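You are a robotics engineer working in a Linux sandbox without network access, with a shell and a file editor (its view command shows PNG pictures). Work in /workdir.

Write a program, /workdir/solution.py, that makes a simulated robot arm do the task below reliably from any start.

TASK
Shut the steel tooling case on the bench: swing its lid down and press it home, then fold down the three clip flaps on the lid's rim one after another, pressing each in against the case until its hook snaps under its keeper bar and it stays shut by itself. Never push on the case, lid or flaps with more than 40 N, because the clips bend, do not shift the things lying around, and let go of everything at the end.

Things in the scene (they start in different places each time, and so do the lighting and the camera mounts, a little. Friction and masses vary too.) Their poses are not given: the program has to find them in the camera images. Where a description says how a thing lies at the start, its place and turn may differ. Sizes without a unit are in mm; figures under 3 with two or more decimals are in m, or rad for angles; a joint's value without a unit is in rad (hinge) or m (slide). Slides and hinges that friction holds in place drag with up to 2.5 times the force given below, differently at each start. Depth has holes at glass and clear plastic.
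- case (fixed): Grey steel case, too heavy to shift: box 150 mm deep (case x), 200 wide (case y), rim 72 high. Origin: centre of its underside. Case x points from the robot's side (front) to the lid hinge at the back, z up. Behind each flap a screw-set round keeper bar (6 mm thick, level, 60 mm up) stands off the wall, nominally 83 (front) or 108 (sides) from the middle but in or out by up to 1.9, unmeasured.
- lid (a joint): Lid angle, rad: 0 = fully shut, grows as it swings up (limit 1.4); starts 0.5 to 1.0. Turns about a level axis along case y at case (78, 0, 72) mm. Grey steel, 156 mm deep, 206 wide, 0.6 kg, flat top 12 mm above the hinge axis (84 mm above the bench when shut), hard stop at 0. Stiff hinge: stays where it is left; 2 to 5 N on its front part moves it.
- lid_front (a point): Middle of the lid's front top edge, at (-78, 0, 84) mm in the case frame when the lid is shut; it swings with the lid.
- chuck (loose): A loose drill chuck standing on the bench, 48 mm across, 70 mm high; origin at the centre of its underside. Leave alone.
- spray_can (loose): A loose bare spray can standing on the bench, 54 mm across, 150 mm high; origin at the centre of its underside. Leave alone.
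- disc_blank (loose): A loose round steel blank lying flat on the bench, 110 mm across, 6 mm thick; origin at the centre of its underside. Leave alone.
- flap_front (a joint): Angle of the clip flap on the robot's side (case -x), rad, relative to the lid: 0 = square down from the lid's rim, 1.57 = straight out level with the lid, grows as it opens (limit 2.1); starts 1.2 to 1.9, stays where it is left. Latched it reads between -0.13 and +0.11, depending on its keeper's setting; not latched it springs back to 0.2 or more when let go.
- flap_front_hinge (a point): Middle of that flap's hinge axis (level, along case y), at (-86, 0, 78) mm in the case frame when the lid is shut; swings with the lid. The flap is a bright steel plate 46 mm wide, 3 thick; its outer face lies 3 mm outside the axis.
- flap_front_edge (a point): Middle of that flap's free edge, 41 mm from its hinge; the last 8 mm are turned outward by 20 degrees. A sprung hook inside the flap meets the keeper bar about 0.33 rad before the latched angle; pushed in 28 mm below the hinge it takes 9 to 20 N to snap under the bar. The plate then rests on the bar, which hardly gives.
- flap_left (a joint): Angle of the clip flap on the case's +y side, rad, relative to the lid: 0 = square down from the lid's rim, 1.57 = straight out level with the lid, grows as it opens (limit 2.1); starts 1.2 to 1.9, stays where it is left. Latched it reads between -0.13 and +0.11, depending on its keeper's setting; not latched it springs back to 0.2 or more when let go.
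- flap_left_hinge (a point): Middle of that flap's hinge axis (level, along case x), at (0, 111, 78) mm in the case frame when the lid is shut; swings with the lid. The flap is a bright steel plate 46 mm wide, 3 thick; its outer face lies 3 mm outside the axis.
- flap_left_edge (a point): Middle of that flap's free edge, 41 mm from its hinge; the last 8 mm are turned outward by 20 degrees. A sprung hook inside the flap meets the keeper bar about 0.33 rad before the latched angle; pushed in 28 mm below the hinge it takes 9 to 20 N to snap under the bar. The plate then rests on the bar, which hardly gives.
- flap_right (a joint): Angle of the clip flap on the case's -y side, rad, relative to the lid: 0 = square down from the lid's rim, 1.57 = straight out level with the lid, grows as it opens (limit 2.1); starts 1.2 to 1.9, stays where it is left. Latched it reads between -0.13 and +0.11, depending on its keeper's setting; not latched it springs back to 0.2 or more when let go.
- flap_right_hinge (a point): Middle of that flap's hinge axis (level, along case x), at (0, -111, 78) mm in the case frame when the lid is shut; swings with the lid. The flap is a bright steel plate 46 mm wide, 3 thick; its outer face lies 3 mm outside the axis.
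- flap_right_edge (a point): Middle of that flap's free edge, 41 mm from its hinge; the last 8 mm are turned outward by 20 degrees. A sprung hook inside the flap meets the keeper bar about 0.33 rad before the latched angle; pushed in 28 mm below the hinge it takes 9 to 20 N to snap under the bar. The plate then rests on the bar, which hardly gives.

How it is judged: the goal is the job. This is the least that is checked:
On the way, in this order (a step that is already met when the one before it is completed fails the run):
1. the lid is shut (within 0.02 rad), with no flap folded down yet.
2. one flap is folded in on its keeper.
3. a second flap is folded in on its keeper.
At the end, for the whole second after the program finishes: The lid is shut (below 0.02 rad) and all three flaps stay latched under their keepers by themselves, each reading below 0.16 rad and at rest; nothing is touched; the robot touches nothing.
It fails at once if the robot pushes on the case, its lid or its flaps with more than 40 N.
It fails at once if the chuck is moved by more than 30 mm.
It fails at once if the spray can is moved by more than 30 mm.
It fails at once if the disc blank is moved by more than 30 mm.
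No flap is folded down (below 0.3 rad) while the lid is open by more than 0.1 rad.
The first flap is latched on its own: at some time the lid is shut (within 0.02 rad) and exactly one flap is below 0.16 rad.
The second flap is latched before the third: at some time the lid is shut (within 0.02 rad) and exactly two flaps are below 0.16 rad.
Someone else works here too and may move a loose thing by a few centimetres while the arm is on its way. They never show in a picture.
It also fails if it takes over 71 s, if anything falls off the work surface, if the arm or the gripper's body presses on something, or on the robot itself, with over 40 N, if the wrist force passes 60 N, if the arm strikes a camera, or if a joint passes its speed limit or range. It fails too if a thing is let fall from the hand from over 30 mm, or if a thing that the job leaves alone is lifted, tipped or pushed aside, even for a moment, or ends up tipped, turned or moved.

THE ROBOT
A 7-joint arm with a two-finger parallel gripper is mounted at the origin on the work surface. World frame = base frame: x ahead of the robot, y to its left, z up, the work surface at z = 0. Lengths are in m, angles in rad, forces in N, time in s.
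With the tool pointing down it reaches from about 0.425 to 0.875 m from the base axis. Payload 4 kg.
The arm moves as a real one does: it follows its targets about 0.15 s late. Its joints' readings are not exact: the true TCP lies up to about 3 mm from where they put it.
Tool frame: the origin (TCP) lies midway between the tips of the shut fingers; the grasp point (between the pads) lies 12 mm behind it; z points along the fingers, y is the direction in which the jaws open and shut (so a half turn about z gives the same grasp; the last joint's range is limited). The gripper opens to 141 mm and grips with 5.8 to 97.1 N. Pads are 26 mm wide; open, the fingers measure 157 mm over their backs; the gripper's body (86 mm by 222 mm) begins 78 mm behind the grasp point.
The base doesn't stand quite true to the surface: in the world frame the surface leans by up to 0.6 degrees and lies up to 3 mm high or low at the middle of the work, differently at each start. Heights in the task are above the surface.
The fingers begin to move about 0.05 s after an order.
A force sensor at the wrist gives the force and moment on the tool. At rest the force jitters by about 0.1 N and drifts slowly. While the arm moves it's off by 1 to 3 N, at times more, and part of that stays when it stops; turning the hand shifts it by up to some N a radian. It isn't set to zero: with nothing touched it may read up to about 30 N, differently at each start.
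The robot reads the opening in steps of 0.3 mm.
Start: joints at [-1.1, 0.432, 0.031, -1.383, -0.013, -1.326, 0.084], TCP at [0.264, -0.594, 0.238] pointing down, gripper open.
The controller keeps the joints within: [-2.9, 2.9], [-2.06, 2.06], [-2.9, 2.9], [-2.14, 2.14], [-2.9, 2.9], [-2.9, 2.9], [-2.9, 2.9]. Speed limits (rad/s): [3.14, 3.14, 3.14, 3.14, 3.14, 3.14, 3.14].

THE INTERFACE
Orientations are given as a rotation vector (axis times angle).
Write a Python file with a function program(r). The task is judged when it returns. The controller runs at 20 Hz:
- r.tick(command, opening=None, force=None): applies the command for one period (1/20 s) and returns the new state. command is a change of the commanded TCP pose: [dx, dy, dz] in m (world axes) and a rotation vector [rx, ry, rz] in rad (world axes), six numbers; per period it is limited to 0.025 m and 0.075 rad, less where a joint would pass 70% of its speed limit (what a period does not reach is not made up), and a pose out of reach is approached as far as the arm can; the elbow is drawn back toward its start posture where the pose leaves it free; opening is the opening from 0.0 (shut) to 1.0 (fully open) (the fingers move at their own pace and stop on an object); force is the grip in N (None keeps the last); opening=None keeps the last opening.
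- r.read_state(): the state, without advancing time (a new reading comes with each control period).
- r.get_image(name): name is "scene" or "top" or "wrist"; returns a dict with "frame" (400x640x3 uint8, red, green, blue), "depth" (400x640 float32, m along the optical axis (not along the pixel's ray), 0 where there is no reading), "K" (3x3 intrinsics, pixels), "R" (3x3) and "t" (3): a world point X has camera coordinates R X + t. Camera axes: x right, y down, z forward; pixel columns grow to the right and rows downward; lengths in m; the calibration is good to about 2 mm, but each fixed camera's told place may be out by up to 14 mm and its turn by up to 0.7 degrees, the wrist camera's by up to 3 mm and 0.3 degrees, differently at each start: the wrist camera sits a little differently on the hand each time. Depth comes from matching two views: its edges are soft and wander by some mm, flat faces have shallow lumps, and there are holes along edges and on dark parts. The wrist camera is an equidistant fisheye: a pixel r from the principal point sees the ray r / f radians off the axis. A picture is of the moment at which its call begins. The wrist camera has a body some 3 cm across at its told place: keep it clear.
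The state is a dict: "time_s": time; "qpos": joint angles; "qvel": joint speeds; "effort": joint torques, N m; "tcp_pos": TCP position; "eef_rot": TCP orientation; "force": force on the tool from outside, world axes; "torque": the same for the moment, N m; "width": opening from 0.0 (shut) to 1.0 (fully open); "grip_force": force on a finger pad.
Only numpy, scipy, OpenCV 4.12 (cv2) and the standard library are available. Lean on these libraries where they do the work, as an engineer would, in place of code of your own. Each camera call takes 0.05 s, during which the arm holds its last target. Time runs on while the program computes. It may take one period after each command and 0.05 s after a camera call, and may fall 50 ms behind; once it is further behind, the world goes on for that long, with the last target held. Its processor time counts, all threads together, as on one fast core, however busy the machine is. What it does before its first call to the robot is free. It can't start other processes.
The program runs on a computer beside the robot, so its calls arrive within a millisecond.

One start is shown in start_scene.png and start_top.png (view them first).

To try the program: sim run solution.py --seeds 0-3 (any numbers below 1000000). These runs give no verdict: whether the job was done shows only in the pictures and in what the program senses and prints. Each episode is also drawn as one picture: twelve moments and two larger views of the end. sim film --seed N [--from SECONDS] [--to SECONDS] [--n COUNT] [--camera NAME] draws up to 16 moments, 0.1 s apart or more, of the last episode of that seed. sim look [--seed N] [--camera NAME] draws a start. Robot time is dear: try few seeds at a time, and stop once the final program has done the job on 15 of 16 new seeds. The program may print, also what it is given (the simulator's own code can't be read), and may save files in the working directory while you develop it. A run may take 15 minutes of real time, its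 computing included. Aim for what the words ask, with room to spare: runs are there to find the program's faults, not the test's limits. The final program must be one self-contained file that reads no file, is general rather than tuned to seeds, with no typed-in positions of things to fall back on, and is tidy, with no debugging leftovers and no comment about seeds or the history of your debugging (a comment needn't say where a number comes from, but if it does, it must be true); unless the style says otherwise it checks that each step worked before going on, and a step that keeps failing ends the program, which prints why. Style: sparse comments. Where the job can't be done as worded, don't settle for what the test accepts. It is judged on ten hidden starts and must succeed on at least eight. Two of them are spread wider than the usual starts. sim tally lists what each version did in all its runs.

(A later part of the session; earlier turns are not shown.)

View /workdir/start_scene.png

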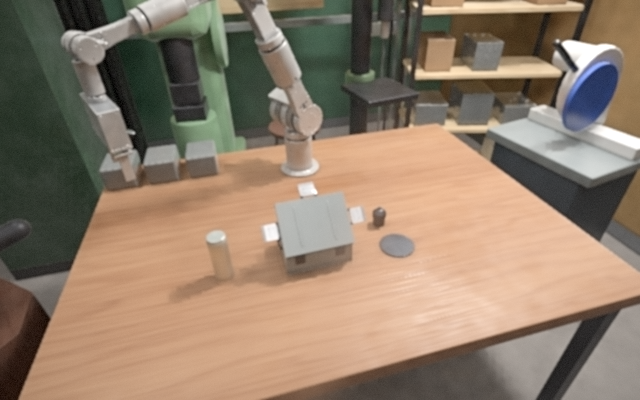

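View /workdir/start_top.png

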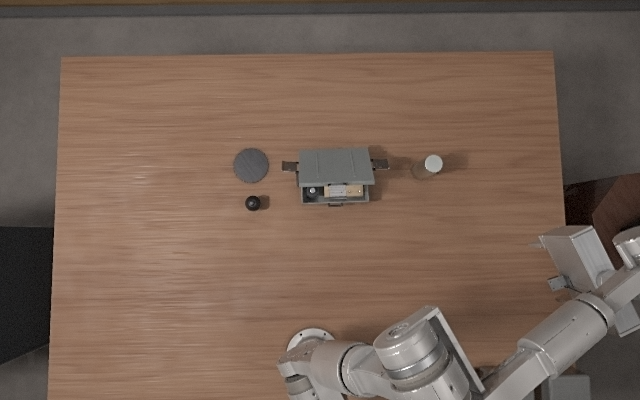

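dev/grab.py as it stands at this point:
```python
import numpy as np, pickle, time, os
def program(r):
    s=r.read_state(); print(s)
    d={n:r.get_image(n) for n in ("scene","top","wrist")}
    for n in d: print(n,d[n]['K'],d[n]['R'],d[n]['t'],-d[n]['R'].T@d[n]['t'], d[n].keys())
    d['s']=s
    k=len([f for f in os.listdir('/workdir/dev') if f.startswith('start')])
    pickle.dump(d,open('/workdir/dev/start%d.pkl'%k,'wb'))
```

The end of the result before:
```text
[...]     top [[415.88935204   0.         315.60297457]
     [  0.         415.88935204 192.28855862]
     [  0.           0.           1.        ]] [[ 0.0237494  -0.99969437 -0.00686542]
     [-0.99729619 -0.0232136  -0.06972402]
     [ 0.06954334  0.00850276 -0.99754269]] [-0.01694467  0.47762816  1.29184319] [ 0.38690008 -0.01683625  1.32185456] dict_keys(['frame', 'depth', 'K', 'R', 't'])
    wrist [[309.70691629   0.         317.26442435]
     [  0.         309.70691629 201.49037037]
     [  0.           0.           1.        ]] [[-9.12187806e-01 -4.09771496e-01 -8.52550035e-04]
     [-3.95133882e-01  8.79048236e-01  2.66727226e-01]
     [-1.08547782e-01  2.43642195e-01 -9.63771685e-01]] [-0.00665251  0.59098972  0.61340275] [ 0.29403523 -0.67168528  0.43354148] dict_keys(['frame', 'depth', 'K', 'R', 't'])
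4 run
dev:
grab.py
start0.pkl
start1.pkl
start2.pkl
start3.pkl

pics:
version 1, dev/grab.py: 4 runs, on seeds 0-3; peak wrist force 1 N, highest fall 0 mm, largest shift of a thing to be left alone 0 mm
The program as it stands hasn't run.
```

```bash
cd /workdir; cat > dev/v.py <<'E'
import numpy as np, pickle, cv2
def cloud(im,fish=False):
    K=im['K'];d=im['depth'];v,u=np.mgrid[:400,:640]
    x=(u-K[0,2])/K[0,0];y=(v-K[1,2])/K[1,1]
    if fish:
        r=np.hypot(x,y)+1e-9;s=np.tan(np.minimum(r,1.5))/r;x=x*s;y=y*s
    P=np.stack([x*d,y*d,d],-1)
    return (P-im['t'])@im['R'],d>0
def hm(P,ok,lo=-.02,hi=.23):
    c=cv2.applyColorMap((np.clip((P[...,2]-lo)/(hi-lo),0,1)*255).astype(np.uint8),cv2.COLORMAP_TURBO);c[~ok]=0;return c
if __name__=='__main__':
    rows=[]
    for k in range(4):
        d=pickle.load(open(f'dev/start{k}.pkl','rb'));row=[]
        for n,sl in(('top',np.s_[80:260,190:470]),('scene',np.s_[140:320,180:460])):
            P,ok=cloud(d[n]);row+=[d[n]['frame'][sl][...,::-1],hm(P,ok)[sl]]
        rows.append(np.hstack(row))
    cv2.imwrite('dev/a.png',cv2.resize(np.vstack(rows),None,fx=1.6,fy=1.6))
    P,ok=cloud(d['wrist'],True)
    cv2.imwrite('dev/b.png',np.hstack([d['wrist']['frame'][...,::-1],hm(P,ok)]))
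E
python3 dev/v.py; sim look --seed 0
```

View /workdir/dev/a.png

View /workdir/dev/b.png

```text
picture: /workdir/pics/look_1.png
```

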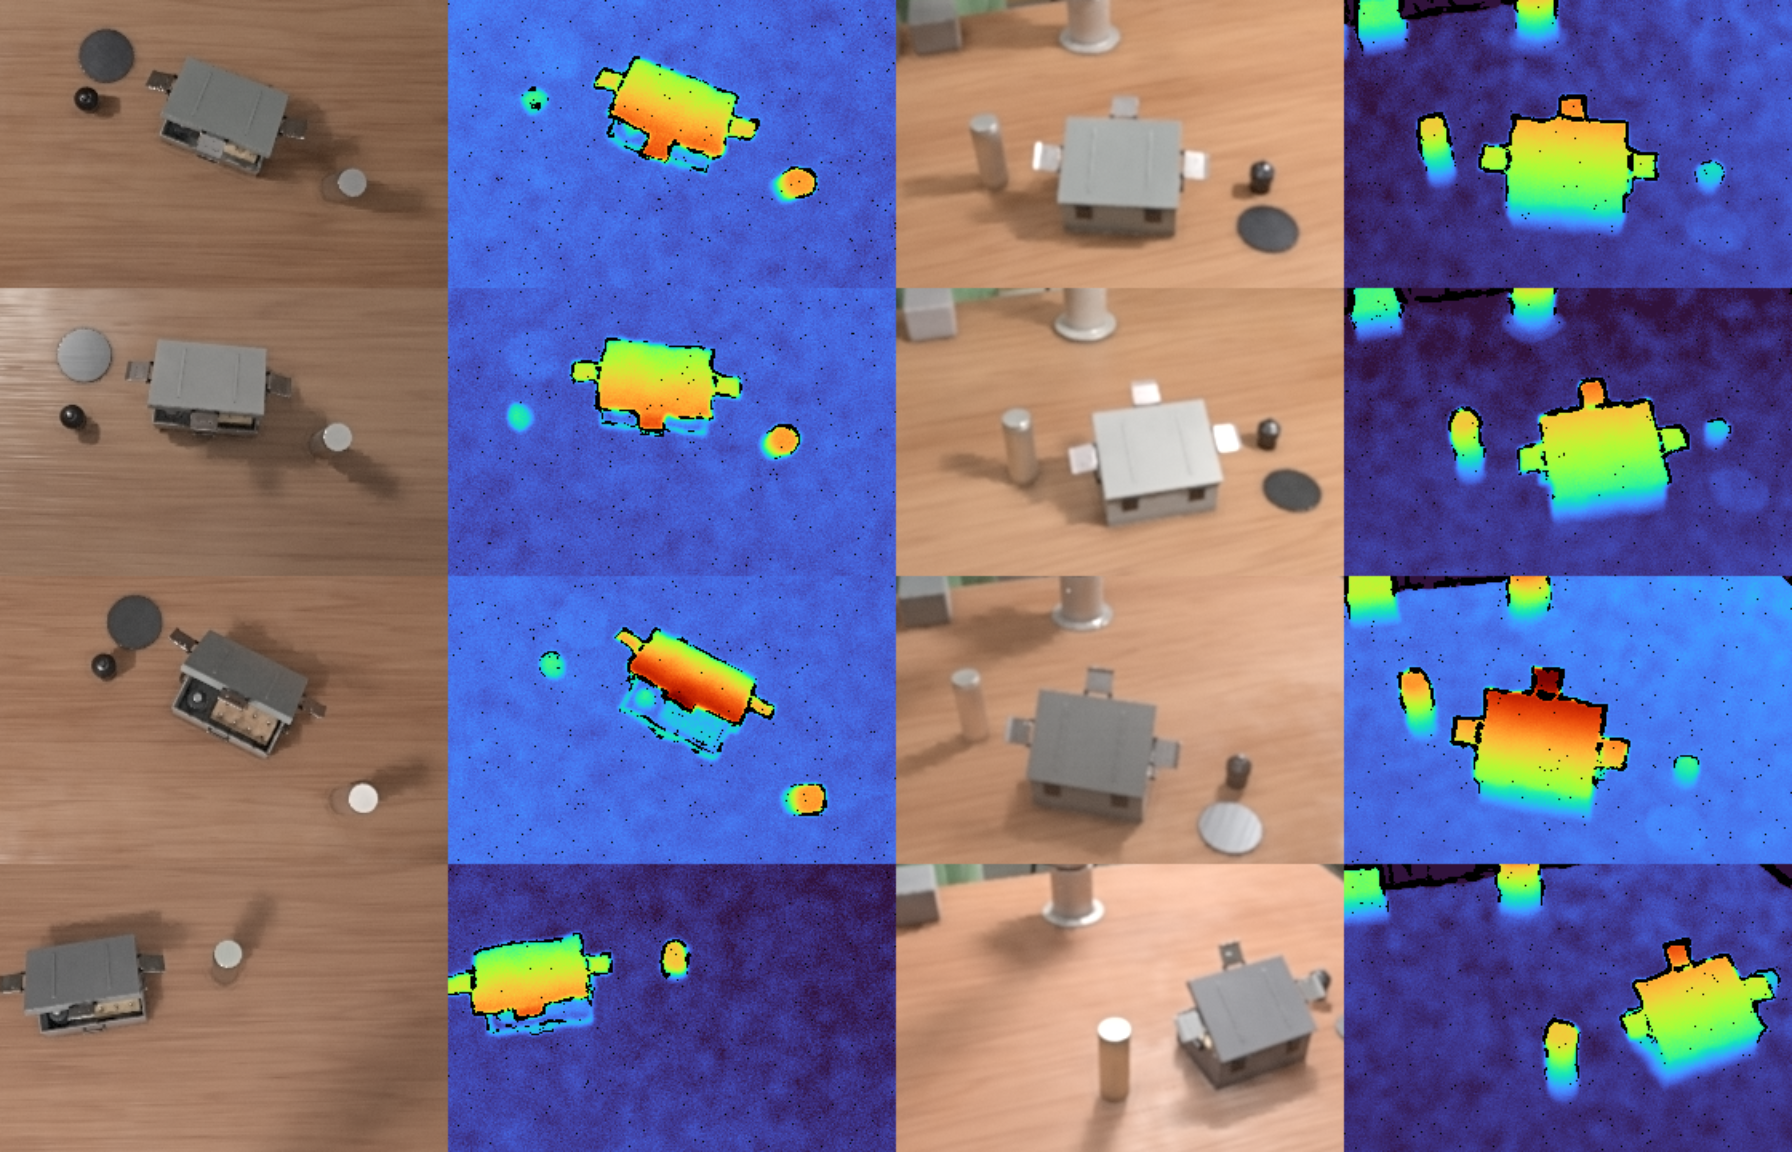

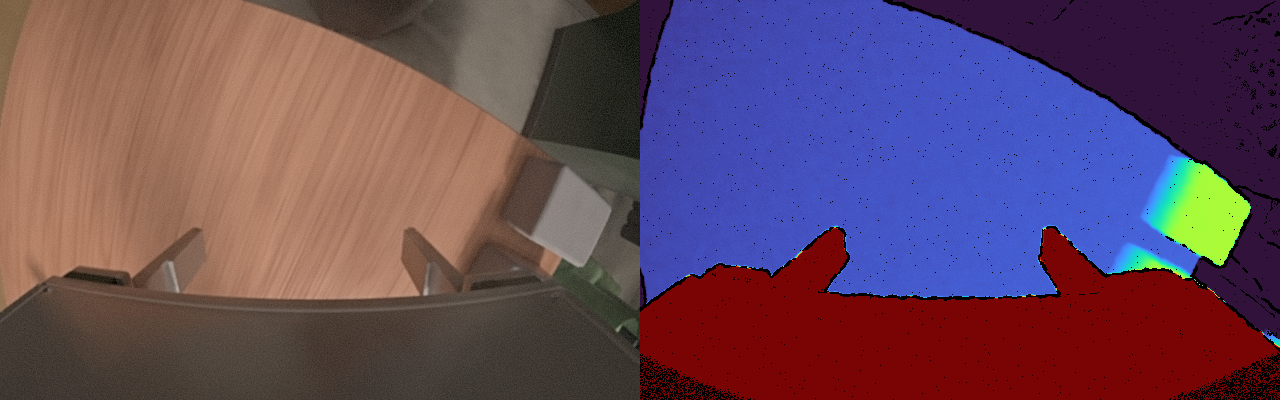

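```bash
cd /workdir; cat > dev/perc.py <<'E'
import cv2
import numpy as np
from scipy import ndimage, optimize
from scipy.spatial.transform import Rotation

UP = np.array([0.0, 0.0, 1.0])
LID_HALF = np.array([0.078, 0.103])

class Failure(Exception):
    pass

def unit(v):
    return v / np.linalg.norm(v)

def cloud(image, fisheye):
    K, depth = image["K"], image["depth"]
    v, u = np.indices(depth.shape)
    x, y = (u - K[0, 2]) / K[0, 0], (v - K[1, 2]) / K[1, 1]
    if fisheye:
        angle = np.hypot(x, y) + 1e-9
        stretch = np.tan(angle) / angle
        x, y = x * stretch, y * stretch
    points = np.stack([x * depth, y * depth, depth], -1)[depth > 0]
    return (points - image["t"]) @ image["R"]

def fit_plane(points, tolerance, min_up):
    rng = np.random.default_rng(0)
    sample = points[rng.choice(len(points), 1500)]
    a, b, c = sample[rng.choice(len(sample), (3, 200))]
    normals = np.cross(b - a, c - a)
    normals /= np.linalg.norm(normals, axis=1, keepdims=True) + 1e-12
    votes = (np.abs(sample @ normals.T - np.sum(a * normals, 1)) < tolerance).sum(0)
    best = np.argmax(votes * (np.abs(normals[:, 2]) > min_up))
    origin, normal = a[best], normals[best]
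    for _ in range(3):
        near = points[np.abs((points - origin) @ normal) < tolerance]
        origin = near.mean(0)
        normal = np.linalg.eigh(np.cov(near.T))[1][:, 0]
    return origin, normal * np.sign(normal[2])

def clusters(points, cell):
    index = ((points[:, :2] - points[:, :2].min(0)) / cell).astype(int)
    grid = np.zeros(index.max(0) + 1, bool)
    grid[tuple(index.T)] = True
    labels, count = ndimage.label(grid, np.ones((3, 3)))
    labels = labels[tuple(index.T)]
    return sorted((points[labels == k + 1] for k in range(count)), key=len, reverse=True)
E
cat > dev/t1.py <<'E'
import sys; sys.path.insert(0,'dev')
from perc import *
import pickle,glob
for f in sorted(glob.glob('dev/start*.pkl')):
    d=pickle.load(open(f,'rb'))
    for n in('top','scene'):
        P=cloud(d[n],False);P=P[(P[:,0]>.25)&(P[:,0]<.95)&(abs(P[:,1])<.6)&(P[:,2]<.3)&(P[:,2]>-.05)]
        o,up=fit_plane(P[::5],.005,.98);h=(P-o)@up
        cl=clusters(P[h>.04],.008)
        lo,ln=fit_plane(cl[0],.004,.3);c=cl[0][abs((cl[0]-lo)@ln)<.005].mean(0)
        a=np.arccos(ln@up);x=unit(ln-up*(ln@up));org=c+x*(.078*np.cos(a)-.012*np.sin(a)-.078)
        y=np.cross(up,x)
        print(f[4:],n,'org',org[:2].round(3),'r %.3f yaw %.2f lid %.2f'%(np.hypot(*org[:2]),np.arctan2(x[1],x[0]),a),[(np.round([(k.mean(0)-org)@x,(k.mean(0)-org)@y,((k-o)@up).max()],3).tolist()) for k in cl[1:4] if len(k)>30])
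E
sim run dev/grab.py --seeds 4-15 >/dev/null; python3 dev/t1.py
```

```text
start0.pkl top org [ 0.617 -0.064] r 0.621 yaw -0.33 lid 0.54 [[-0.044, -0.248, 0.157], [-0.046, 0.26, 0.069], [-0.098, -0.555, 0.296]]
start0.pkl scene org [ 0.612 -0.061] r 0.615 yaw -0.33 lid 0.56 [[-0.034, -0.249, 0.152], [-0.044, 0.26, 0.065], [-0.109, -0.56, 0.315]]
start1.pkl top org [ 0.613 -0.012] r 0.613 yaw -0.08 lid 0.52 [[-0.073, -0.234, 0.158], [-0.066, 0.254, 0.072], [-0.234, -0.582, 0.292]]
start1.pkl scene org [ 0.627 -0.01 ] r 0.627 yaw -0.06 lid 0.51 [[-0.068, -0.232, 0.151], [-0.258, -0.571, 0.311], [-0.063, 0.257, 0.065]]
start10.pkl top org [ 0.545 -0.134] r 0.561 yaw -0.71 lid 0.64 [[-0.054, -0.237, 0.159], [-0.068, 0.262, 0.073], [0.112, -0.461, 0.315]]
start10.pkl scene org [ 0.565 -0.124] r 0.579 yaw -0.73 lid 0.66 [[-0.042, -0.239, 0.15], [0.111, -0.474, 0.298], [-0.067, 0.254, 0.065]]
start11.pkl top org [0.527 0.068] r 0.532 yaw 0.62 lid 0.58 [[-0.02, -0.237, 0.157], [-0.07, 0.256, 0.071], [-0.518, -0.389, 0.294]]
start11.pkl scene org [0.542 0.055] r 0.545 yaw 0.61 lid 0.59 [[-0.013, -0.237, 0.157], [-0.529, -0.384, 0.303], [-0.082, 0.262, 0.072]]
start12.pkl top org [0.48  0.185] r 0.514 yaw -0.50 lid 0.71 [[0.0, -0.237, 0.155], [-0.057, 0.262, 0.069], [0.219, -0.718, 0.301]]
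start12.pkl scene org [0.49  0.175] r 0.520 yaw -0.51 lid 0.72 [[0.009, -0.237, 0.152], [0.221, -0.723, 0.314], [-0.065, 0.263, 0.064]]
start13.pkl top org [ 0.628 -0.02 ] r 0.629 yaw -0.15 lid 0.98 [[-0.051, -0.24, 0.157], [-0.056, 0.238, 0.072], [-0.065, -0.004, 0.056]]
start13.pkl scene org [ 0.623 -0.034] r 0.624 yaw -0.17 lid 0.98 [[-0.037, -0.238, 0.151], [-0.204, -0.569, 0.303], [-0.056, 0.241, 0.063]]
start14.pkl top org [0.555 0.007] r 0.555 yaw -0.70 lid 0.62 [[-0.032, -0.235, 0.155], [-0.066, 0.239, 0.074], [0.193, -0.579, 0.302]]
start14.pkl scene org [0.563 0.001] r 0.563 yaw -0.68 lid 0.63 [[-0.032, -0.233, 0.153], [0.166, -0.583, 0.318], [-0.061, 0.245, 0.069]]
start2.pkl top org [ 0.603 -0.088] r 0.610 yaw -0.46 lid 0.84 [[-0.073, -0.27, 0.153], [-0.044, 0.248, 0.071], [-0.064, -0.002, 0.061]]
start2.pkl scene org [ 0.599 -0.091] r 0.606 yaw -0.47 lid 0.85 [[-0.064, -0.271, 0.152], [-0.047, 0.251, 0.065], [-0.034, -0.545, 0.29]]
start3.pkl top org [0.596 0.213] r 0.632 yaw 0.13 lid 0.57 [[0.006, -0.269, 0.158], [-0.071, 0.241, 0.068], [-0.376, -0.709, 0.308]]
start3.pkl scene org [0.62  0.189] r 0.648 yaw 0.14 lid 0.57 [[0.013, -0.272, 0.152], [-0.394, -0.707, 0.31], [-0.065, 0.247, 0.084]]
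start4.pkl top org [0.533 0.021] r 0.533 yaw 0.02 lid 0.93 [[-0.014, -0.267, 0.156], [-0.061, 0.25, 0.073], [-0.216, -0.578, 0.321]]
start4.pkl scene org [0.541 0.01 ] r 0.541 yaw 0.02 lid 0.94 [[-0.004, -0.27, 0.155], [-0.222, -0.576, 0.302], [-0.062, 0.248, 0.066]]
start5.pkl top org [ 0.576 -0.037] r 0.577 yaw 0.32 lid 0.56 [[-0.013, -0.269, 0.156], [-0.067, 0.233, 0.072], [-0.399, -0.425, 0.284]]
start5.pkl scene org [ 0.6   -0.042] r 0.601 yaw 0.31 lid 0.58 [[-0.001, -0.274, 0.153], [-0.411, -0.423, 0.296], [-0.069, 0.239, 0.068]]
start6.pkl top org [0.547 0.1  ] r 0.556 yaw -0.19 lid 0.64 [[0.006, -0.23, 0.156], [-0.051, 0.267, 0.069], [-0.092, -0.691, 0.305]]
start6.pkl scene org [0.558 0.095] r 0.566 yaw -0.16 lid 0.67 [[0.011, -0.238, 0.152], [-0.047, 0.267, 0.062], [-0.127, -0.692, 0.286]]
start7.pkl top org [0.478 0.066] r 0.483 yaw 0.16 lid 0.80 [[0.028, -0.268, 0.154], [-0.065, 0.249, 0.075], [-0.249, -0.599, 0.285]]
start7.pkl scene org [0.499 0.068] r 0.504 yaw 0.18 lid 0.81 [[0.035, -0.275, 0.153], [-0.268, -0.596, 0.309], [-0.061, 0.252, 0.082]]
start8.pkl top org [ 0.525 -0.151] r 0.546 yaw -0.29 lid 0.97 [[-0.04, -0.235, 0.159], [-0.069, 0.259, 0.069], [-0.029, 0.067, 0.065]]
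start8.pkl scene org [ 0.515 -0.157] r 0.538 yaw -0.27 lid 0.96 [[-0.036, -0.237, 0.152], [-0.076, -0.442, 0.304], [-0.063, 0.261, 0.064]]
start9.pkl top org [ 0.532 -0.082] r 0.538 yaw -0.37 lid 0.93 [[0.027, -0.265, 0.153], [-0.055, 0.25, 0.068], [-0.028, -0.529, 0.306]]
start9.pkl scene org [ 0.549 -0.093] r 0.557 yaw -0.37 lid 0.94 [[0.04, -0.269, 0.154], [-0.035, -0.536, 0.299], [-0.05, 0.248, 0.065]]
```

```bash
cd /workdir; cat > dev/kin.py <<'E'
import numpy as np, pickle
from scipy.spatial.transform import Rotation as Ro
def program(r):
    s=r.read_state(); log=[]; ims={}
    st={'p':s['tcp_pos'].copy(),'R':Ro.from_rotvec(s['eef_rot'])}
    def go(p,R,T,op=None,hold=8):
        p0,R0=st['p'],st['R'];w=(R*R0.inv()).as_rotvec();n=int(T*20);a0=0
        for i in range(n+hold):
            t=min(1,(i+1)/n);a=t*t*(3-2*t)
            s=r.tick(np.r_[(np.array(p)-p0)*(a-a0),w*(a-a0)],op);log.append((s,p0+(np.array(p)-p0)*a));a0=a
        st['p']=np.array(p);st['R']=R
        print(np.round(p,3),s['tcp_pos'].round(4),s['qpos'].round(2),(Ro.from_rotvec(s['eef_rot'])*R.inv()).as_rotvec().round(3),s['force'].round(1))
    D=Ro.from_rotvec([np.pi,0,0]);rv=lambda *a:Ro.from_rotvec(a)
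    go([.3,-.55,.33],st['R'],.8,hold=0)
    go([.42,.066,.33],D,2.5)
    ims['open']={n:r.get_image(n) for n in('wrist','top','scene')};ims['open']['s']=r.read_state()
    go([.42,.066,.33],D,1,0.4)
    ims['half']={n:r.get_image(n) for n in('wrist',)};ims['half']['s']=r.read_state()
    go([.8,-.1,.4],rv(0,-.9,0)*D,2,0.0)
    ims['a']={n:r.get_image(n) for n in('wrist','top','scene')};ims['a']['s']=r.read_state()
    go([.8,-.1,.4],rv(0,-.9,0)*rv(0,0,1.57)*D,2,1.0)
    ims['b']={n:r.get_image(n) for n in('wrist','top','scene')};ims['b']['s']=r.read_state()
    go([.55,.1,.35],rv(.6,0,0)*D,2.5,0)
    go([.5,0,.35],rv(-.6,0,0)*rv(0,0,-1.5)*D,2.5,0)
    go([.2,-.5,.35],rv(0,0,-1.2)*D,2.5,0)
    go([.15,-.45,.1],rv(0,0,-1.2)*D,1.5,0)
    go([.11,-.33,.1],rv(0,0,-1.2)*D,2,0)
    pickle.dump((log,ims),open('/workdir/dev/kin.pkl','wb'))
E
sim run dev/kin.py --seeds 7
cat > dev/t2.py <<'E'
import pickle,numpy as np
from scipy.spatial.transform import Rotation as Ro
from scipy.optimize import least_squares
log,ims=pickle.load(open('dev/kin.pkl','rb'))
Q=np.array([s['qpos'] for s,_ in log]);P=np.array([s['tcp_pos'] for s,_ in log]);E=Ro.from_rotvec([s['eef_rot'] for s,_ in log])
import itertools
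res=[]
for sg in itertools.product([1,-1],repeat=6):
    sg=list(sg)+[1];R=Ro.identity(len(Q));Rs=[]
    for i,a in enumerate('zyzyzyz'):
        R=R*Ro.from_euler(a,sg[i]*Q[:,i]);Rs.append(R.as_matrix())
    res.append((np.abs(Rs[-1][:,:,2]-E.as_matrix()[:,:,2]).max(),sg,Rs))
res.sort(key=lambda x:x[0]);print([(a,b) for a,b,_ in res[:3]])
_,sg,Rs=res[0]
print((Ro.from_matrix(Rs[-1]).inv()*E).as_rotvec()[::100])
A=np.concatenate([np.tile(np.eye(3),(len(Q),1,1)),Rs[1][:,:,[0,2]],Rs[3][:,:,[0,2]],Rs[5][:,:,[0,2]]],2).reshape(-1,9)
x=np.linalg.lstsq(A,P.ravel(),rcond=None)[0];print(x.round(4),abs(A@x-P.ravel()).max())
w=ims['open']['wrist'];s=ims['open']['s'];R=Ro.from_rotvec(s['eef_rot']).as_matrix()
print('cam in tool',R.T@(-w['R'].T@w['t']-s['tcp_pos']),w['R']@R)
import cv2
cv2.imwrite('dev/a.png',np.vstack([np.hstack([ims[k][n]['frame'] for k,n in row]) for row in([('open','wrist'),('half','wrist'),('a','wrist')],[('a','scene'),('b','scene'),('b','top')],)])[...,::-1])
E
python3 dev/t2.py
```

View /workdir/dev/a.png

```text
seed 7: ran (24.7 s)
  peaks (forces smoothed over 0.04 s; joint_speed as a share of its limit): {'wrist_N': 2.12, 'joint_speed': 0.51}
  printed:
    [ 0.3  -0.55  0.33] [ 0.2945 -0.5556  0.3238] [-1.04  0.36  0.05 -1.29 -0.02 -1.49  0.16] [-0.003  0.001 -0.002] [  2.6 -13.    0.7]
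    [0.42  0.066 0.33 ] [0.4163 0.0629 0.3323] [-0.08 -0.09  0.32 -1.8   0.03 -1.43  0.24] [-0.002 -0.004 -0.005] [  2.7 -13.    1.3]
    [0.42  0.066 0.33 ] [0.4168 0.063  0.3323] [ 0.1  -0.07  0.16 -1.77  0.01 -1.43  0.26] [-0.001 -0.004 -0.005] [  2.7 -13.    1.4]
    [ 0.8 -0.1  0.4] [ 0.7969 -0.0993  0.4022] [-0.09  0.18 -0.01 -1.64  0.21 -0.43 -0.25] [ 0.002 -0.003  0.001] [  2.9 -12.9   1.2]
    [ 0.8 -0.1  0.4] [ 0.7975 -0.1035  0.4027] [-0.26  0.16  0.17 -1.67  0.14 -0.42 -1.76] [ 0.007 -0.003 -0.002] [  2.6 -12.8   1. ]
    [0.55 0.1  0.35] [0.5468 0.0967 0.3523] [-0.15  0.23  0.03 -1.48  0.59 -1.52 -0.17] [-0.002 -0.001 -0.006] [  3.1 -13.    1.4]
    [0.5  0.   0.35] [ 0.4962 -0.003   0.3523] [ 0.38  0.18  0.1  -1.67 -0.54 -1.6   2.06] [-0.003 -0.003 -0.006] [  3.1 -12.8   1.2]
    [ 0.2  -0.5   0.35] [ 0.198  -0.5032  0.3514] [-0.76  0.28 -0.46 -1.39  0.12 -1.5  -0.01] [-0.002  0.001 -0.002] [  4.2 -13.2   1.1]
    [ 0.15 -0.45  0.1 ] [ 0.147  -0.453   0.1027] [-0.89  0.31 -0.31 -1.94  0.12 -0.9  -0.06] [-0.004 -0.001 -0.004] [  3.1 -12.7   1.5]
    [ 0.11 -0.33  0.1 ] [ 0.1066 -0.3332  0.1024] [-0.26  0.27 -0.93 -2.14  0.28 -0.86 -0.16] [-0.004 -0.001 -0.005] [  2.9 -13.1   1.2]
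seed 7 drawn, picture: /workdir/pics/film_17_7.png
1 run
[(np.float64(1.0215352869158423e-15), [1, 1, 1, -1, 1, -1, 1]), (np.float64(0.3338335935503145), [1, 1, -1, -1, 1, -1, 1]), (np.float64(0.4157011086047921), [-1, 1, 1, -1, 1, -1, 1])]
[[-2.78280133e-16  4.63232535e-17 -3.14159265e+00]
 [ 6.88036559e-17 -6.81224316e-19  3.14159265e+00]
 [-0.00000000e+00 -6.97573700e-16 -3.14159265e+00]
 [-1.74393425e-16 -6.97573700e-16  3.14159265e+00]
 [ 6.67599830e-16  2.90201559e-16 -3.14159265e+00]]
[-0.0213 -0.0376  0.4855  0.0325  0.379   0.0888  0.4704  0.018   0.376 ] 0.0757037255461227
cam in tool [ 0.083576    0.00782693 -0.19763817] [[ 2.44882745e-04  9.99999769e-01 -6.33414732e-04]
 [-9.64474644e-01  6.88506067e-05 -2.64175428e-01]
 [-2.64175323e-01  6.75604452e-04  9.64474438e-01]]
```

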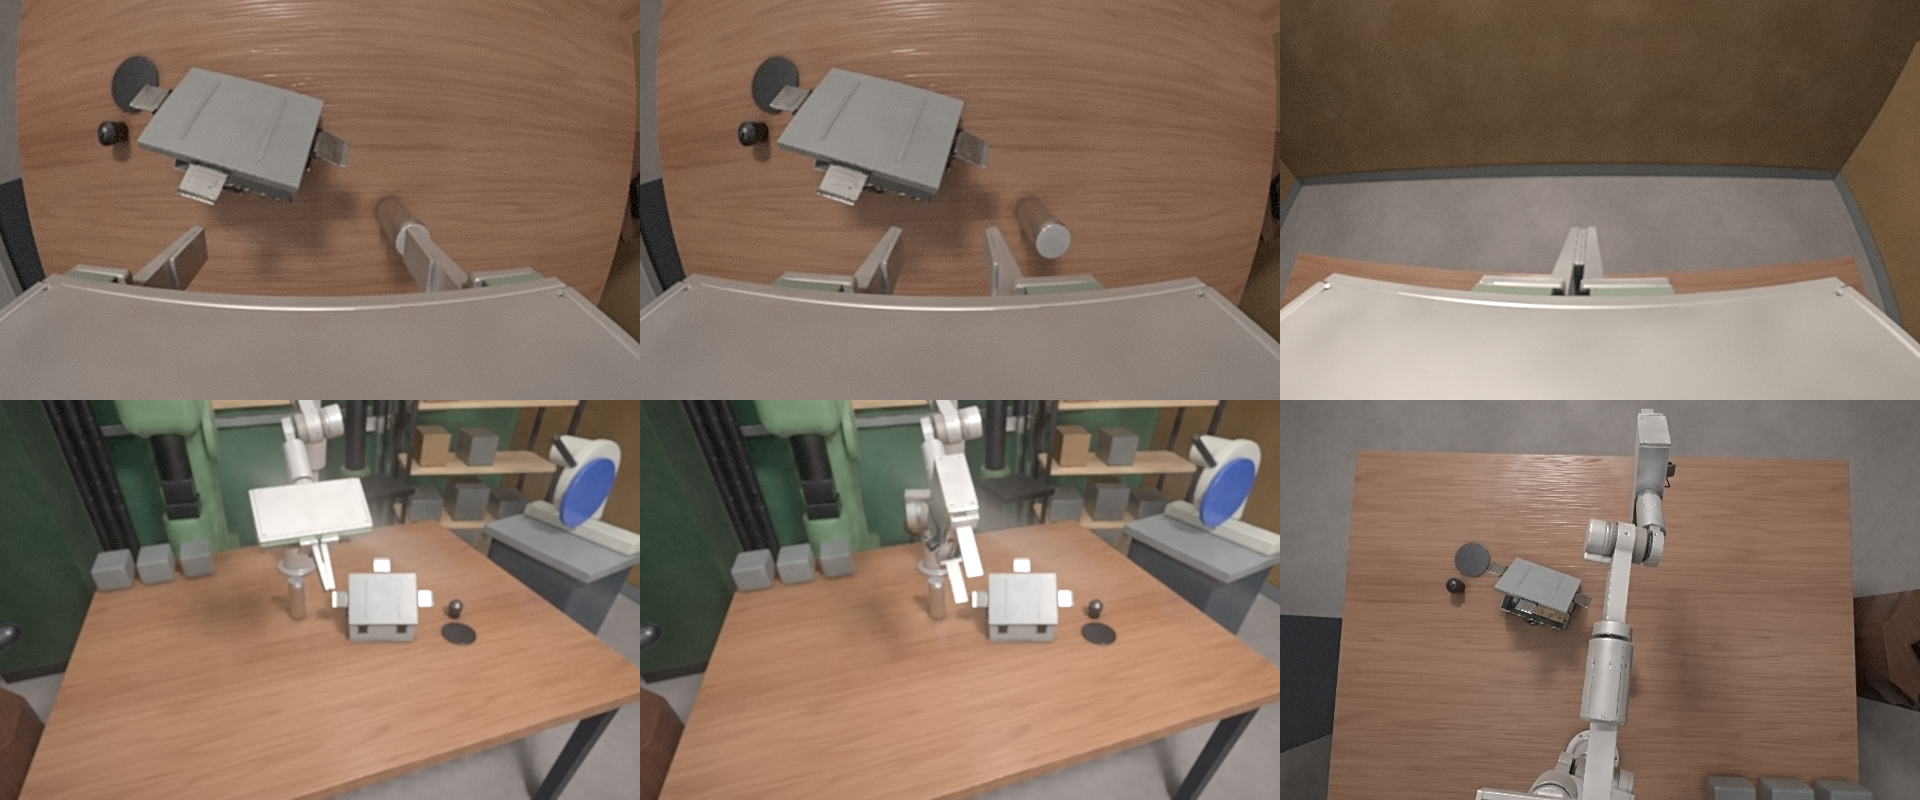

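```bash
cd /workdir; cat >> dev/t2.py <<'E'
A=np.concatenate([np.tile(np.eye(3),(len(Q),1,1))[:,:,2:]]+[Rs[0][:,:,:2],Rs[1][:,:,[0,2]],Rs[2][:,:,:2],Rs[3][:,:,[0,2]],Rs[4][:,:,:2],Rs[5][:,:,[0,2]]],2).reshape(-1,13)
x=np.linalg.lstsq(A,P.ravel(),rcond=None)[0];print(x.round(4),abs(A@x-P.ravel()).max())
for s,c in log[-50::4]:print(c.round(4),s['tcp_pos'].round(4),s['qpos'].round(2),s['force'].round(1))
import sys;sys.path.insert(0,'dev')
from perc import *
for k in('open','half','a'):
    s=ims[k]['s'];R=Ro.from_rotvec(s['eef_rot']).as_matrix();p=(cloud(ims[k]['wrist'],True)-s['tcp_pos'])@R
    for z in np.arange(-.1,.01,.01):
        q=p[(abs(p[:,2]-z)<.003)&(abs(p[:,0])<.06)&(abs(p[:,1])<.12)]
        if len(q):print(k,round(z,3),len(q),'x',np.percentile(q[:,0],[5,50,95]).round(4),'y',np.percentile(q[:,1],[2,50,98]).round(4))
cv2.imwrite('dev/a.png',np.hstack([cv2.resize(ims['a']['wrist']['frame'][210:310,240:360],None,fx=6,fy=6,interpolation=cv2.INTER_CUBIC),cv2.resize(ims['a']['scene']['frame'][100:200,270:370],None,fx=6,fy=6,interpolation=cv2.INTER_CUBIC),cv2.resize(ims['b']['scene']['frame'][110:210,270:370],None,fx=6,fy=6,interpolation=cv2.INTER_CUBIC)])[...,::-1])
E
python3 dev/t2.py
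```

View /workdir/dev/a.png

View /workdir/pics/film_17_7.png

```text
[(np.float64(1.0215352869158423e-15), [1, 1, 1, -1, 1, -1, 1]), (np.float64(0.3338335935503145), [1, 1, -1, -1, 1, -1, 1]), (np.float64(0.4157011086047921), [-1, 1, 1, -1, 1, -1, 1])]
[[-2.78280133e-16  4.63232535e-17 -3.14159265e+00]
 [ 6.88036559e-17 -6.81224316e-19  3.14159265e+00]
 [-0.00000000e+00 -6.97573700e-16 -3.14159265e+00]
 [-1.74393425e-16 -6.97573700e-16  3.14159265e+00]
 [ 6.67599830e-16  2.90201559e-16 -3.14159265e+00]]
[-0.0213 -0.0376  0.4855  0.0325  0.379   0.0888  0.4704  0.018   0.376 ] 0.0757037255461227
cam in tool [ 0.083576    0.00782693 -0.19763817] [[ 2.44882745e-04  9.99999769e-01 -6.33414732e-04]
 [-9.64474644e-01  6.88506067e-05 -2.64175428e-01]
 [-2.64175323e-01  6.75604452e-04  9.64474438e-01]]
[ 0.2428 -0.      0.0725 -0.      0.5132 -0.     -0.0677  0.      0.4439
 -0.     -0.0527 -0.      0.3618] 6.1201044232461754e-15
[ 0.15 -0.45  0.1 ] [ 0.1469 -0.4531  0.1029] [-0.89  0.31 -0.31 -1.94  0.12 -0.9  -0.06] [  3.  -13.    1.7]
[ 0.1494 -0.4481  0.1   ] [ 0.147  -0.4527  0.1021] [-0.9   0.31 -0.31 -1.94  0.12 -0.9  -0.06] [  3.2 -13.3   1.4]
[ 0.1468 -0.4403  0.1   ] [ 0.1448 -0.4487  0.1005] [-0.9   0.31 -0.31 -1.95  0.11 -0.9  -0.06] [  3.3 -12.6   1.3]
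[ 0.1426 -0.4278  0.1   ] [ 0.1424 -0.4396  0.1014] [-0.89  0.29 -0.31 -1.97  0.11 -0.89 -0.05] [  2.9 -13.1   0.6]
[ 0.1373 -0.412   0.1   ] [ 0.1383 -0.4261  0.1021] [-0.88  0.26 -0.31 -2.01  0.1  -0.89 -0.04] [  3.5 -13.3   0.4]
[ 0.1315 -0.3945  0.1   ] [ 0.1325 -0.4099  0.1024] [-0.86  0.23 -0.33 -2.04  0.09 -0.88 -0.03] [  1.9 -12.5   0.9]
[ 0.1255 -0.3766  0.1   ] [ 0.1264 -0.3922  0.1024] [-0.83  0.2  -0.34 -2.08  0.09 -0.87 -0.02] [  2.6 -12.9   0.4]
[ 0.1199 -0.3598  0.1   ] [ 0.1199 -0.3749  0.1026] [-0.77  0.18 -0.39 -2.12  0.09 -0.86 -0.01] [  3.4 -12.6   2.2]
[ 0.1152 -0.3455  0.1   ] [ 0.1148 -0.3589  0.1035] [-0.62  0.18 -0.54 -2.13  0.12 -0.86 -0.03] [  2.4 -13.4   1.9]
[ 0.1117 -0.3352  0.1   ] [ 0.1107 -0.3455  0.1033] [-0.44  0.21 -0.73 -2.13  0.18 -0.86 -0.08] [  3.4 -12.8   0.8]
[ 0.1101 -0.3302  0.1   ] [ 0.1081 -0.3376  0.1032] [-0.31  0.24 -0.87 -2.14  0.25 -0.86 -0.13] [  2.6 -12.9   1.5]
[ 0.11 -0.33  0.1 ] [ 0.1071 -0.3341  0.1031] [-0.27  0.26 -0.93 -2.14  0.28 -0.86 -0.15] [  2.8 -12.6   1.4]
[ 0.11 -0.33  0.1 ] [ 0.1067 -0.3333  0.1025] [-0.26  0.27 -0.93 -2.14  0.28 -0.86 -0.16] [  3.1 -13.3   1.3]
open -0.1 948 x [0.0201 0.0236 0.0245] y [-0.1047  0.0603  0.1019]
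open -0.09 220 x [0.0133 0.0191 0.0229] y [-0.111   0.0559  0.1108]
open -0.08 308 x [0.0072 0.0122 0.0154] y [-0.1078 -0.0352  0.0902]
open -0.07 402 x [0.0021 0.0105 0.0127] y [-0.0963 -0.0137  0.088 ]
open -0.06 422 x [-0.0038  0.0071  0.0127] y [-0.0837 -0.0717  0.0803]
open -0.05 487 x [-0.0076  0.0069  0.0126] y [-0.0814 -0.071   0.0809]
open -0.04 380 x [-0.0096  0.006   0.0125] y [-0.0838 -0.0711  0.0807]
open -0.03 345 x [-0.0097  0.0058  0.0122] y [-0.0808 -0.0713  0.0762]
open -0.02 292 x [-0.0109  0.0033  0.0123] y [-0.0842  0.0679  0.08  ]
open -0.01 218 x [-0.0103  0.0047  0.0126] y [-0.0823 -0.0714  0.079 ]
open -0.0 52 x [-0.0216  0.0001  0.011 ] y [-0.0975 -0.0738  0.0864]
half -0.1 1400 x [0.0208 0.0239 0.0247] y [-0.0679  0.0297  0.0618]
half -0.09 266 x [0.0133 0.0216 0.0235] y [-0.0842 -0.011   0.0964]
half -0.08 213 x [0.0078 0.0128 0.0176] y [-0.0613 -0.0321  0.0618]
half -0.07 323 x [0.0024 0.0123 0.0133] y [-0.0569 -0.032   0.0675]
half -0.06 329 x [-0.0027  0.0122  0.0134] y [-0.0433 -0.0312  0.0391]
half -0.05 372 x [-0.0058  0.0115  0.0136] y [-0.0413 -0.0294  0.0388]
half -0.04 255 x [-0.0085  0.0115  0.0134] y [-0.0465 -0.0294  0.0375]
half -0.03 206 x [-0.0096  0.0108  0.0127] y [-0.0469 -0.0292  0.0395]
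half -0.02 167 x [-0.0089  0.0102  0.0128] y [-0.0377 -0.0293  0.0364]
half -0.01 124 x [-0.0187  0.0099  0.0128] y [-0.0392 -0.0295  0.0421]
half -0.0 42 x [-0.0202  0.0016  0.0111] y [-0.044  -0.0305  0.0626]
a -0.1 1543 x [0.0211 0.024  0.0247] y [-0.0564  0.0014  0.0607]
a -0.09 246 x [0.0132 0.022  0.0235] y [-0.0966 -0.0053  0.0832]
a -0.08 90 x [0.0077 0.0147 0.0183] y [-0.0655 -0.0065  0.076 ]
a -0.07 218 x [0.0025 0.0125 0.0133] y [-0.0449 -0.0061  0.0758]
a -0.06 267 x [-0.0016  0.0125  0.0133] y [-0.0439 -0.0057  0.0088]
a -0.05 189 x [0.0067 0.0125 0.0132] y [-0.0161 -0.0031  0.0089]
a -0.04 182 x [0.0091 0.0124 0.0133] y [-0.0152 -0.0026  0.0124]
a -0.03 137 x [0.0071 0.0125 0.0136] y [-0.0129 -0.003   0.0121]
a -0.02 102 x [0.0088 0.0125 0.0132] y [-0.0126 -0.0022  0.0064]
a -0.01 71 x [-0.0132  0.0121  0.0128] y [-0.0644 -0.0033  0.0072]
a -0.0 16 x [-0.0099  0.0097  0.0105] y [-0.0628 -0.0047  0.0056]
```

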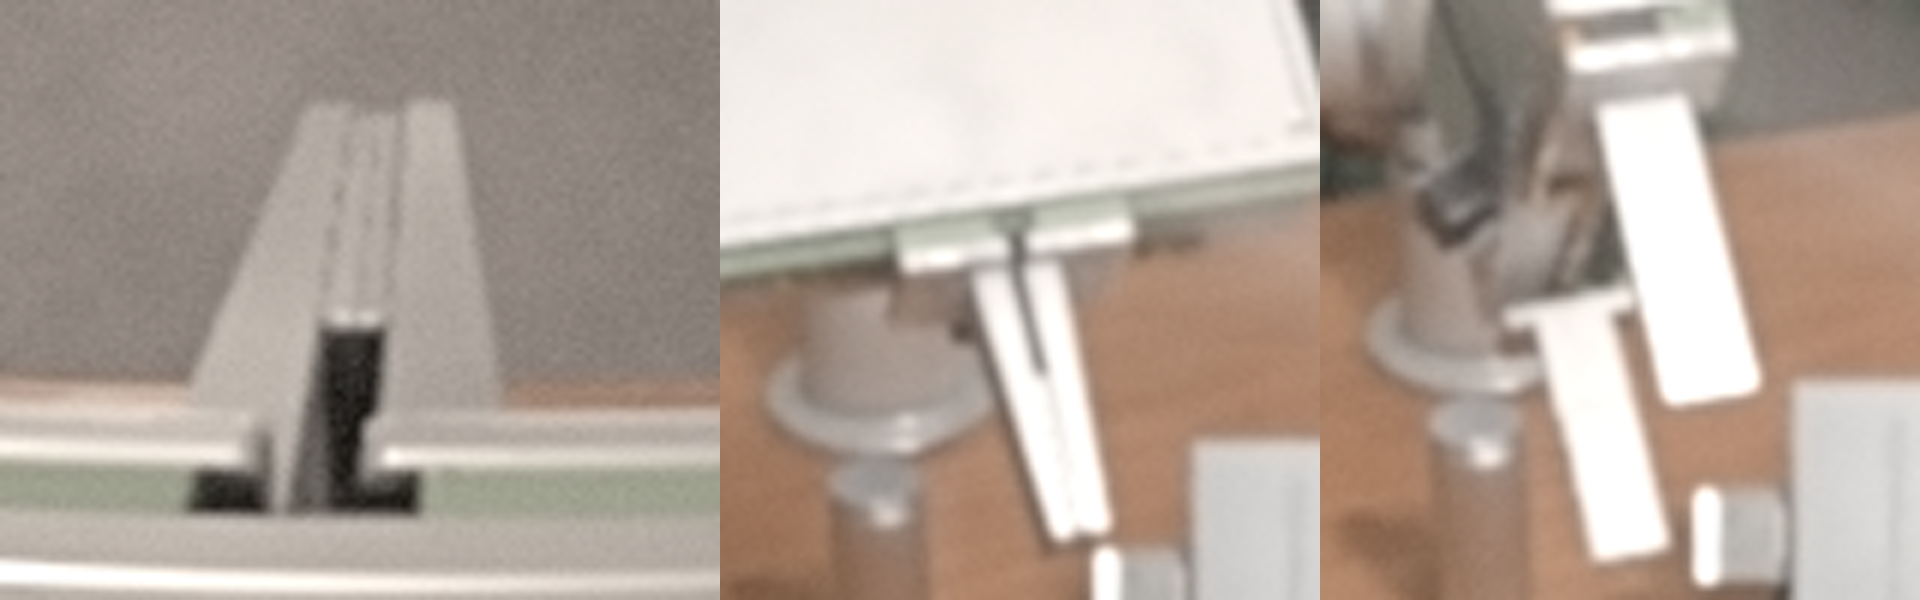

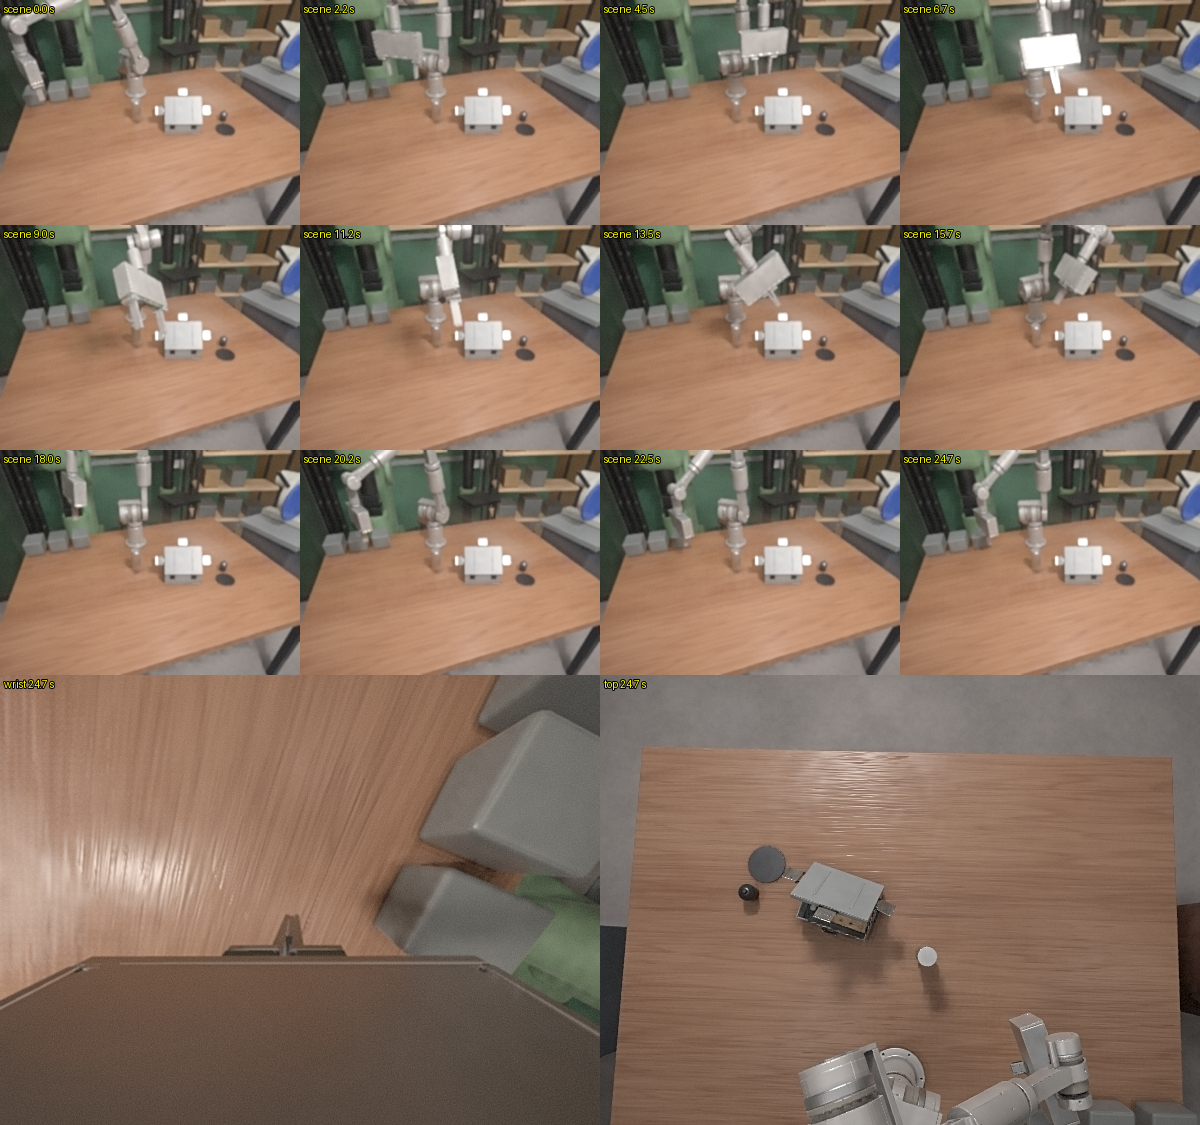

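```bash
cd /workdir; cat > dev/t3.py <<'E'
import numpy as np
from scipy.spatial.transform import Rotation as Ro
from scipy.optimize import minimize
OFF=[(0,.0725,0),(0,0,.5132),(0,-.0677,0),(0,0,.4439),(0,-.0527,0),(0,0,.3618),(0,0,0)]
def fk(q):
    R=np.eye(3);p=np.array([0,0,.2428]);ps=[]
    for a,s,x,o in zip('zyzyzyz',[1,1,1,-1,1,-1,1],q,OFF):
        R=R@Ro.from_euler(a,s*x).as_matrix();p=p+R@o;ps.append(p)
    return p,R@np.diag([-1,-1,1]),ps
for lean in(0,.15,.25):
  for q3 in(0,-.4,-.8,-1.2,-1.6,-2,.4,.8,1.2):
    def f(v):return fk([v[0],v[1],q3,-2.13,v[2],v[3],0])
    from scipy.optimize import least_squares
    def res(v):
        p,R,_=f(v);return np.r_[p[1],p[2]-.05,R[:,2]-[np.sin(lean),0,-np.cos(lean)]]
    s=least_squares(res,[-q3,.3,0,-.8]);p,R,ps=f(s.x);print(lean,q3,p.round(3),s.x.round(2),'elbow',ps[1].round(2))
E
python3 dev/t3.py
```

```text
0 0 [ 0.439 -0.     0.05 ] [ 0.11  0.27 -0.   -0.75] elbow [0.13 0.09 0.74]
0 -0.4 [0.406 0.    0.05 ] [ 0.47  0.3   0.17 -0.74] elbow [0.1  0.13 0.73]
0 -0.8 [ 0.375 -0.     0.05 ] [ 0.8   0.41  0.43 -0.76] elbow [0.09 0.2  0.71]
0 -1.2 [ 0.347 -0.     0.05 ] [ 1.03  0.68  0.83 -0.92] elbow [0.11 0.31 0.64]
0 -1.6 [ 0.427 -0.     0.05 ] [ 2.3  -0.67 -0.76 -1.12] elbow [ 0.16 -0.29  0.65]
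0 -2 [0.431 0.    0.05 ] [ 2.57 -0.41 -0.48 -0.89] elbow [ 0.13 -0.17  0.71]
0 0.4 [0.471 0.    0.05 ] [-0.24  0.27 -0.15 -0.77] elbow [0.15 0.04 0.74]
0 0.8 [0.502 0.    0.05 ] [-0.56  0.31 -0.31 -0.81] elbow [ 0.17 -0.02  0.73]
0 1.2 [0.528 0.    0.05 ] [-0.85  0.43 -0.51 -0.91] elbow [ 0.2  -0.11  0.71]
0.15 0 [0.496 0.    0.05 ] [ 0.11  0.28 -0.03 -0.58] elbow [0.13 0.09 0.74]
0.15 -0.4 [0.461 0.    0.05 ] [ 0.46  0.31  0.2  -0.58] elbow [0.11 0.14 0.73]
0.15 -0.8 [ 0.427 -0.     0.05 ] [ 0.8   0.42  0.51 -0.62] elbow [0.09 0.2  0.71]
0.15 -1.2 [ 0.397 -0.     0.05 ] [ 1.02  0.68  0.95 -0.81] elbow [0.11 0.31 0.64]
0.15 -1.6 [ 0.386 -0.     0.05 ] [ 0.97  1.21  1.38 -1.34] elbow [0.21 0.44 0.43]
0.15 -2 [0.494 0.    0.05 ] [ 2.56 -0.44 -0.68 -0.8 ] elbow [ 0.14 -0.18  0.71]
0.15 0.4 [0.531 0.    0.05 ] [-0.24  0.28 -0.23 -0.61] elbow [0.16 0.04 0.74]
0.15 0.8 [0.563 0.    0.05 ] [-0.56  0.33 -0.44 -0.67] elbow [ 0.18 -0.03  0.73]
0.15 1.2 [ 0.589 -0.     0.05 ] [-0.85  0.46 -0.68 -0.8 ] elbow [ 0.21 -0.12  0.7 ]
0.25 0 [0.535 0.    0.05 ] [ 0.11  0.3  -0.06 -0.47] elbow [0.14 0.09 0.73]
0.25 -0.4 [0.497 0.    0.05 ] [ 0.46  0.33  0.23 -0.47] elbow [0.12 0.14 0.73]
0.25 -0.8 [ 0.461 -0.     0.05 ] [ 0.79  0.43  0.6  -0.52] elbow [0.1  0.2  0.71]
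0.25 -1.2 [ 0.432 -0.     0.05 ] [ 1.01  0.69  1.08 -0.74] elbow [0.11 0.31 0.64]
0.25 -1.6 [ 0.423 -0.     0.05 ] [ 0.96  1.22  1.49 -1.31] elbow [0.22 0.44 0.42]
0.25 -2 [0.536 0.    0.05 ] [ 2.56 -0.48 -0.86 -0.75] elbow [ 0.16 -0.19  0.7 ]
0.25 0.4 [ 0.573 -0.     0.05 ] [-0.24  0.31 -0.32 -0.5 ] elbow [0.17 0.03 0.73]
0.25 0.8 [0.606 0.    0.05 ] [-0.56  0.36 -0.57 -0.57] elbow [ 0.19 -0.04  0.72]
0.25 1.2 [0.631 0.    0.05 ] [-0.85  0.5  -0.84 -0.73] elbow [ 0.22 -0.14  0.69]
```

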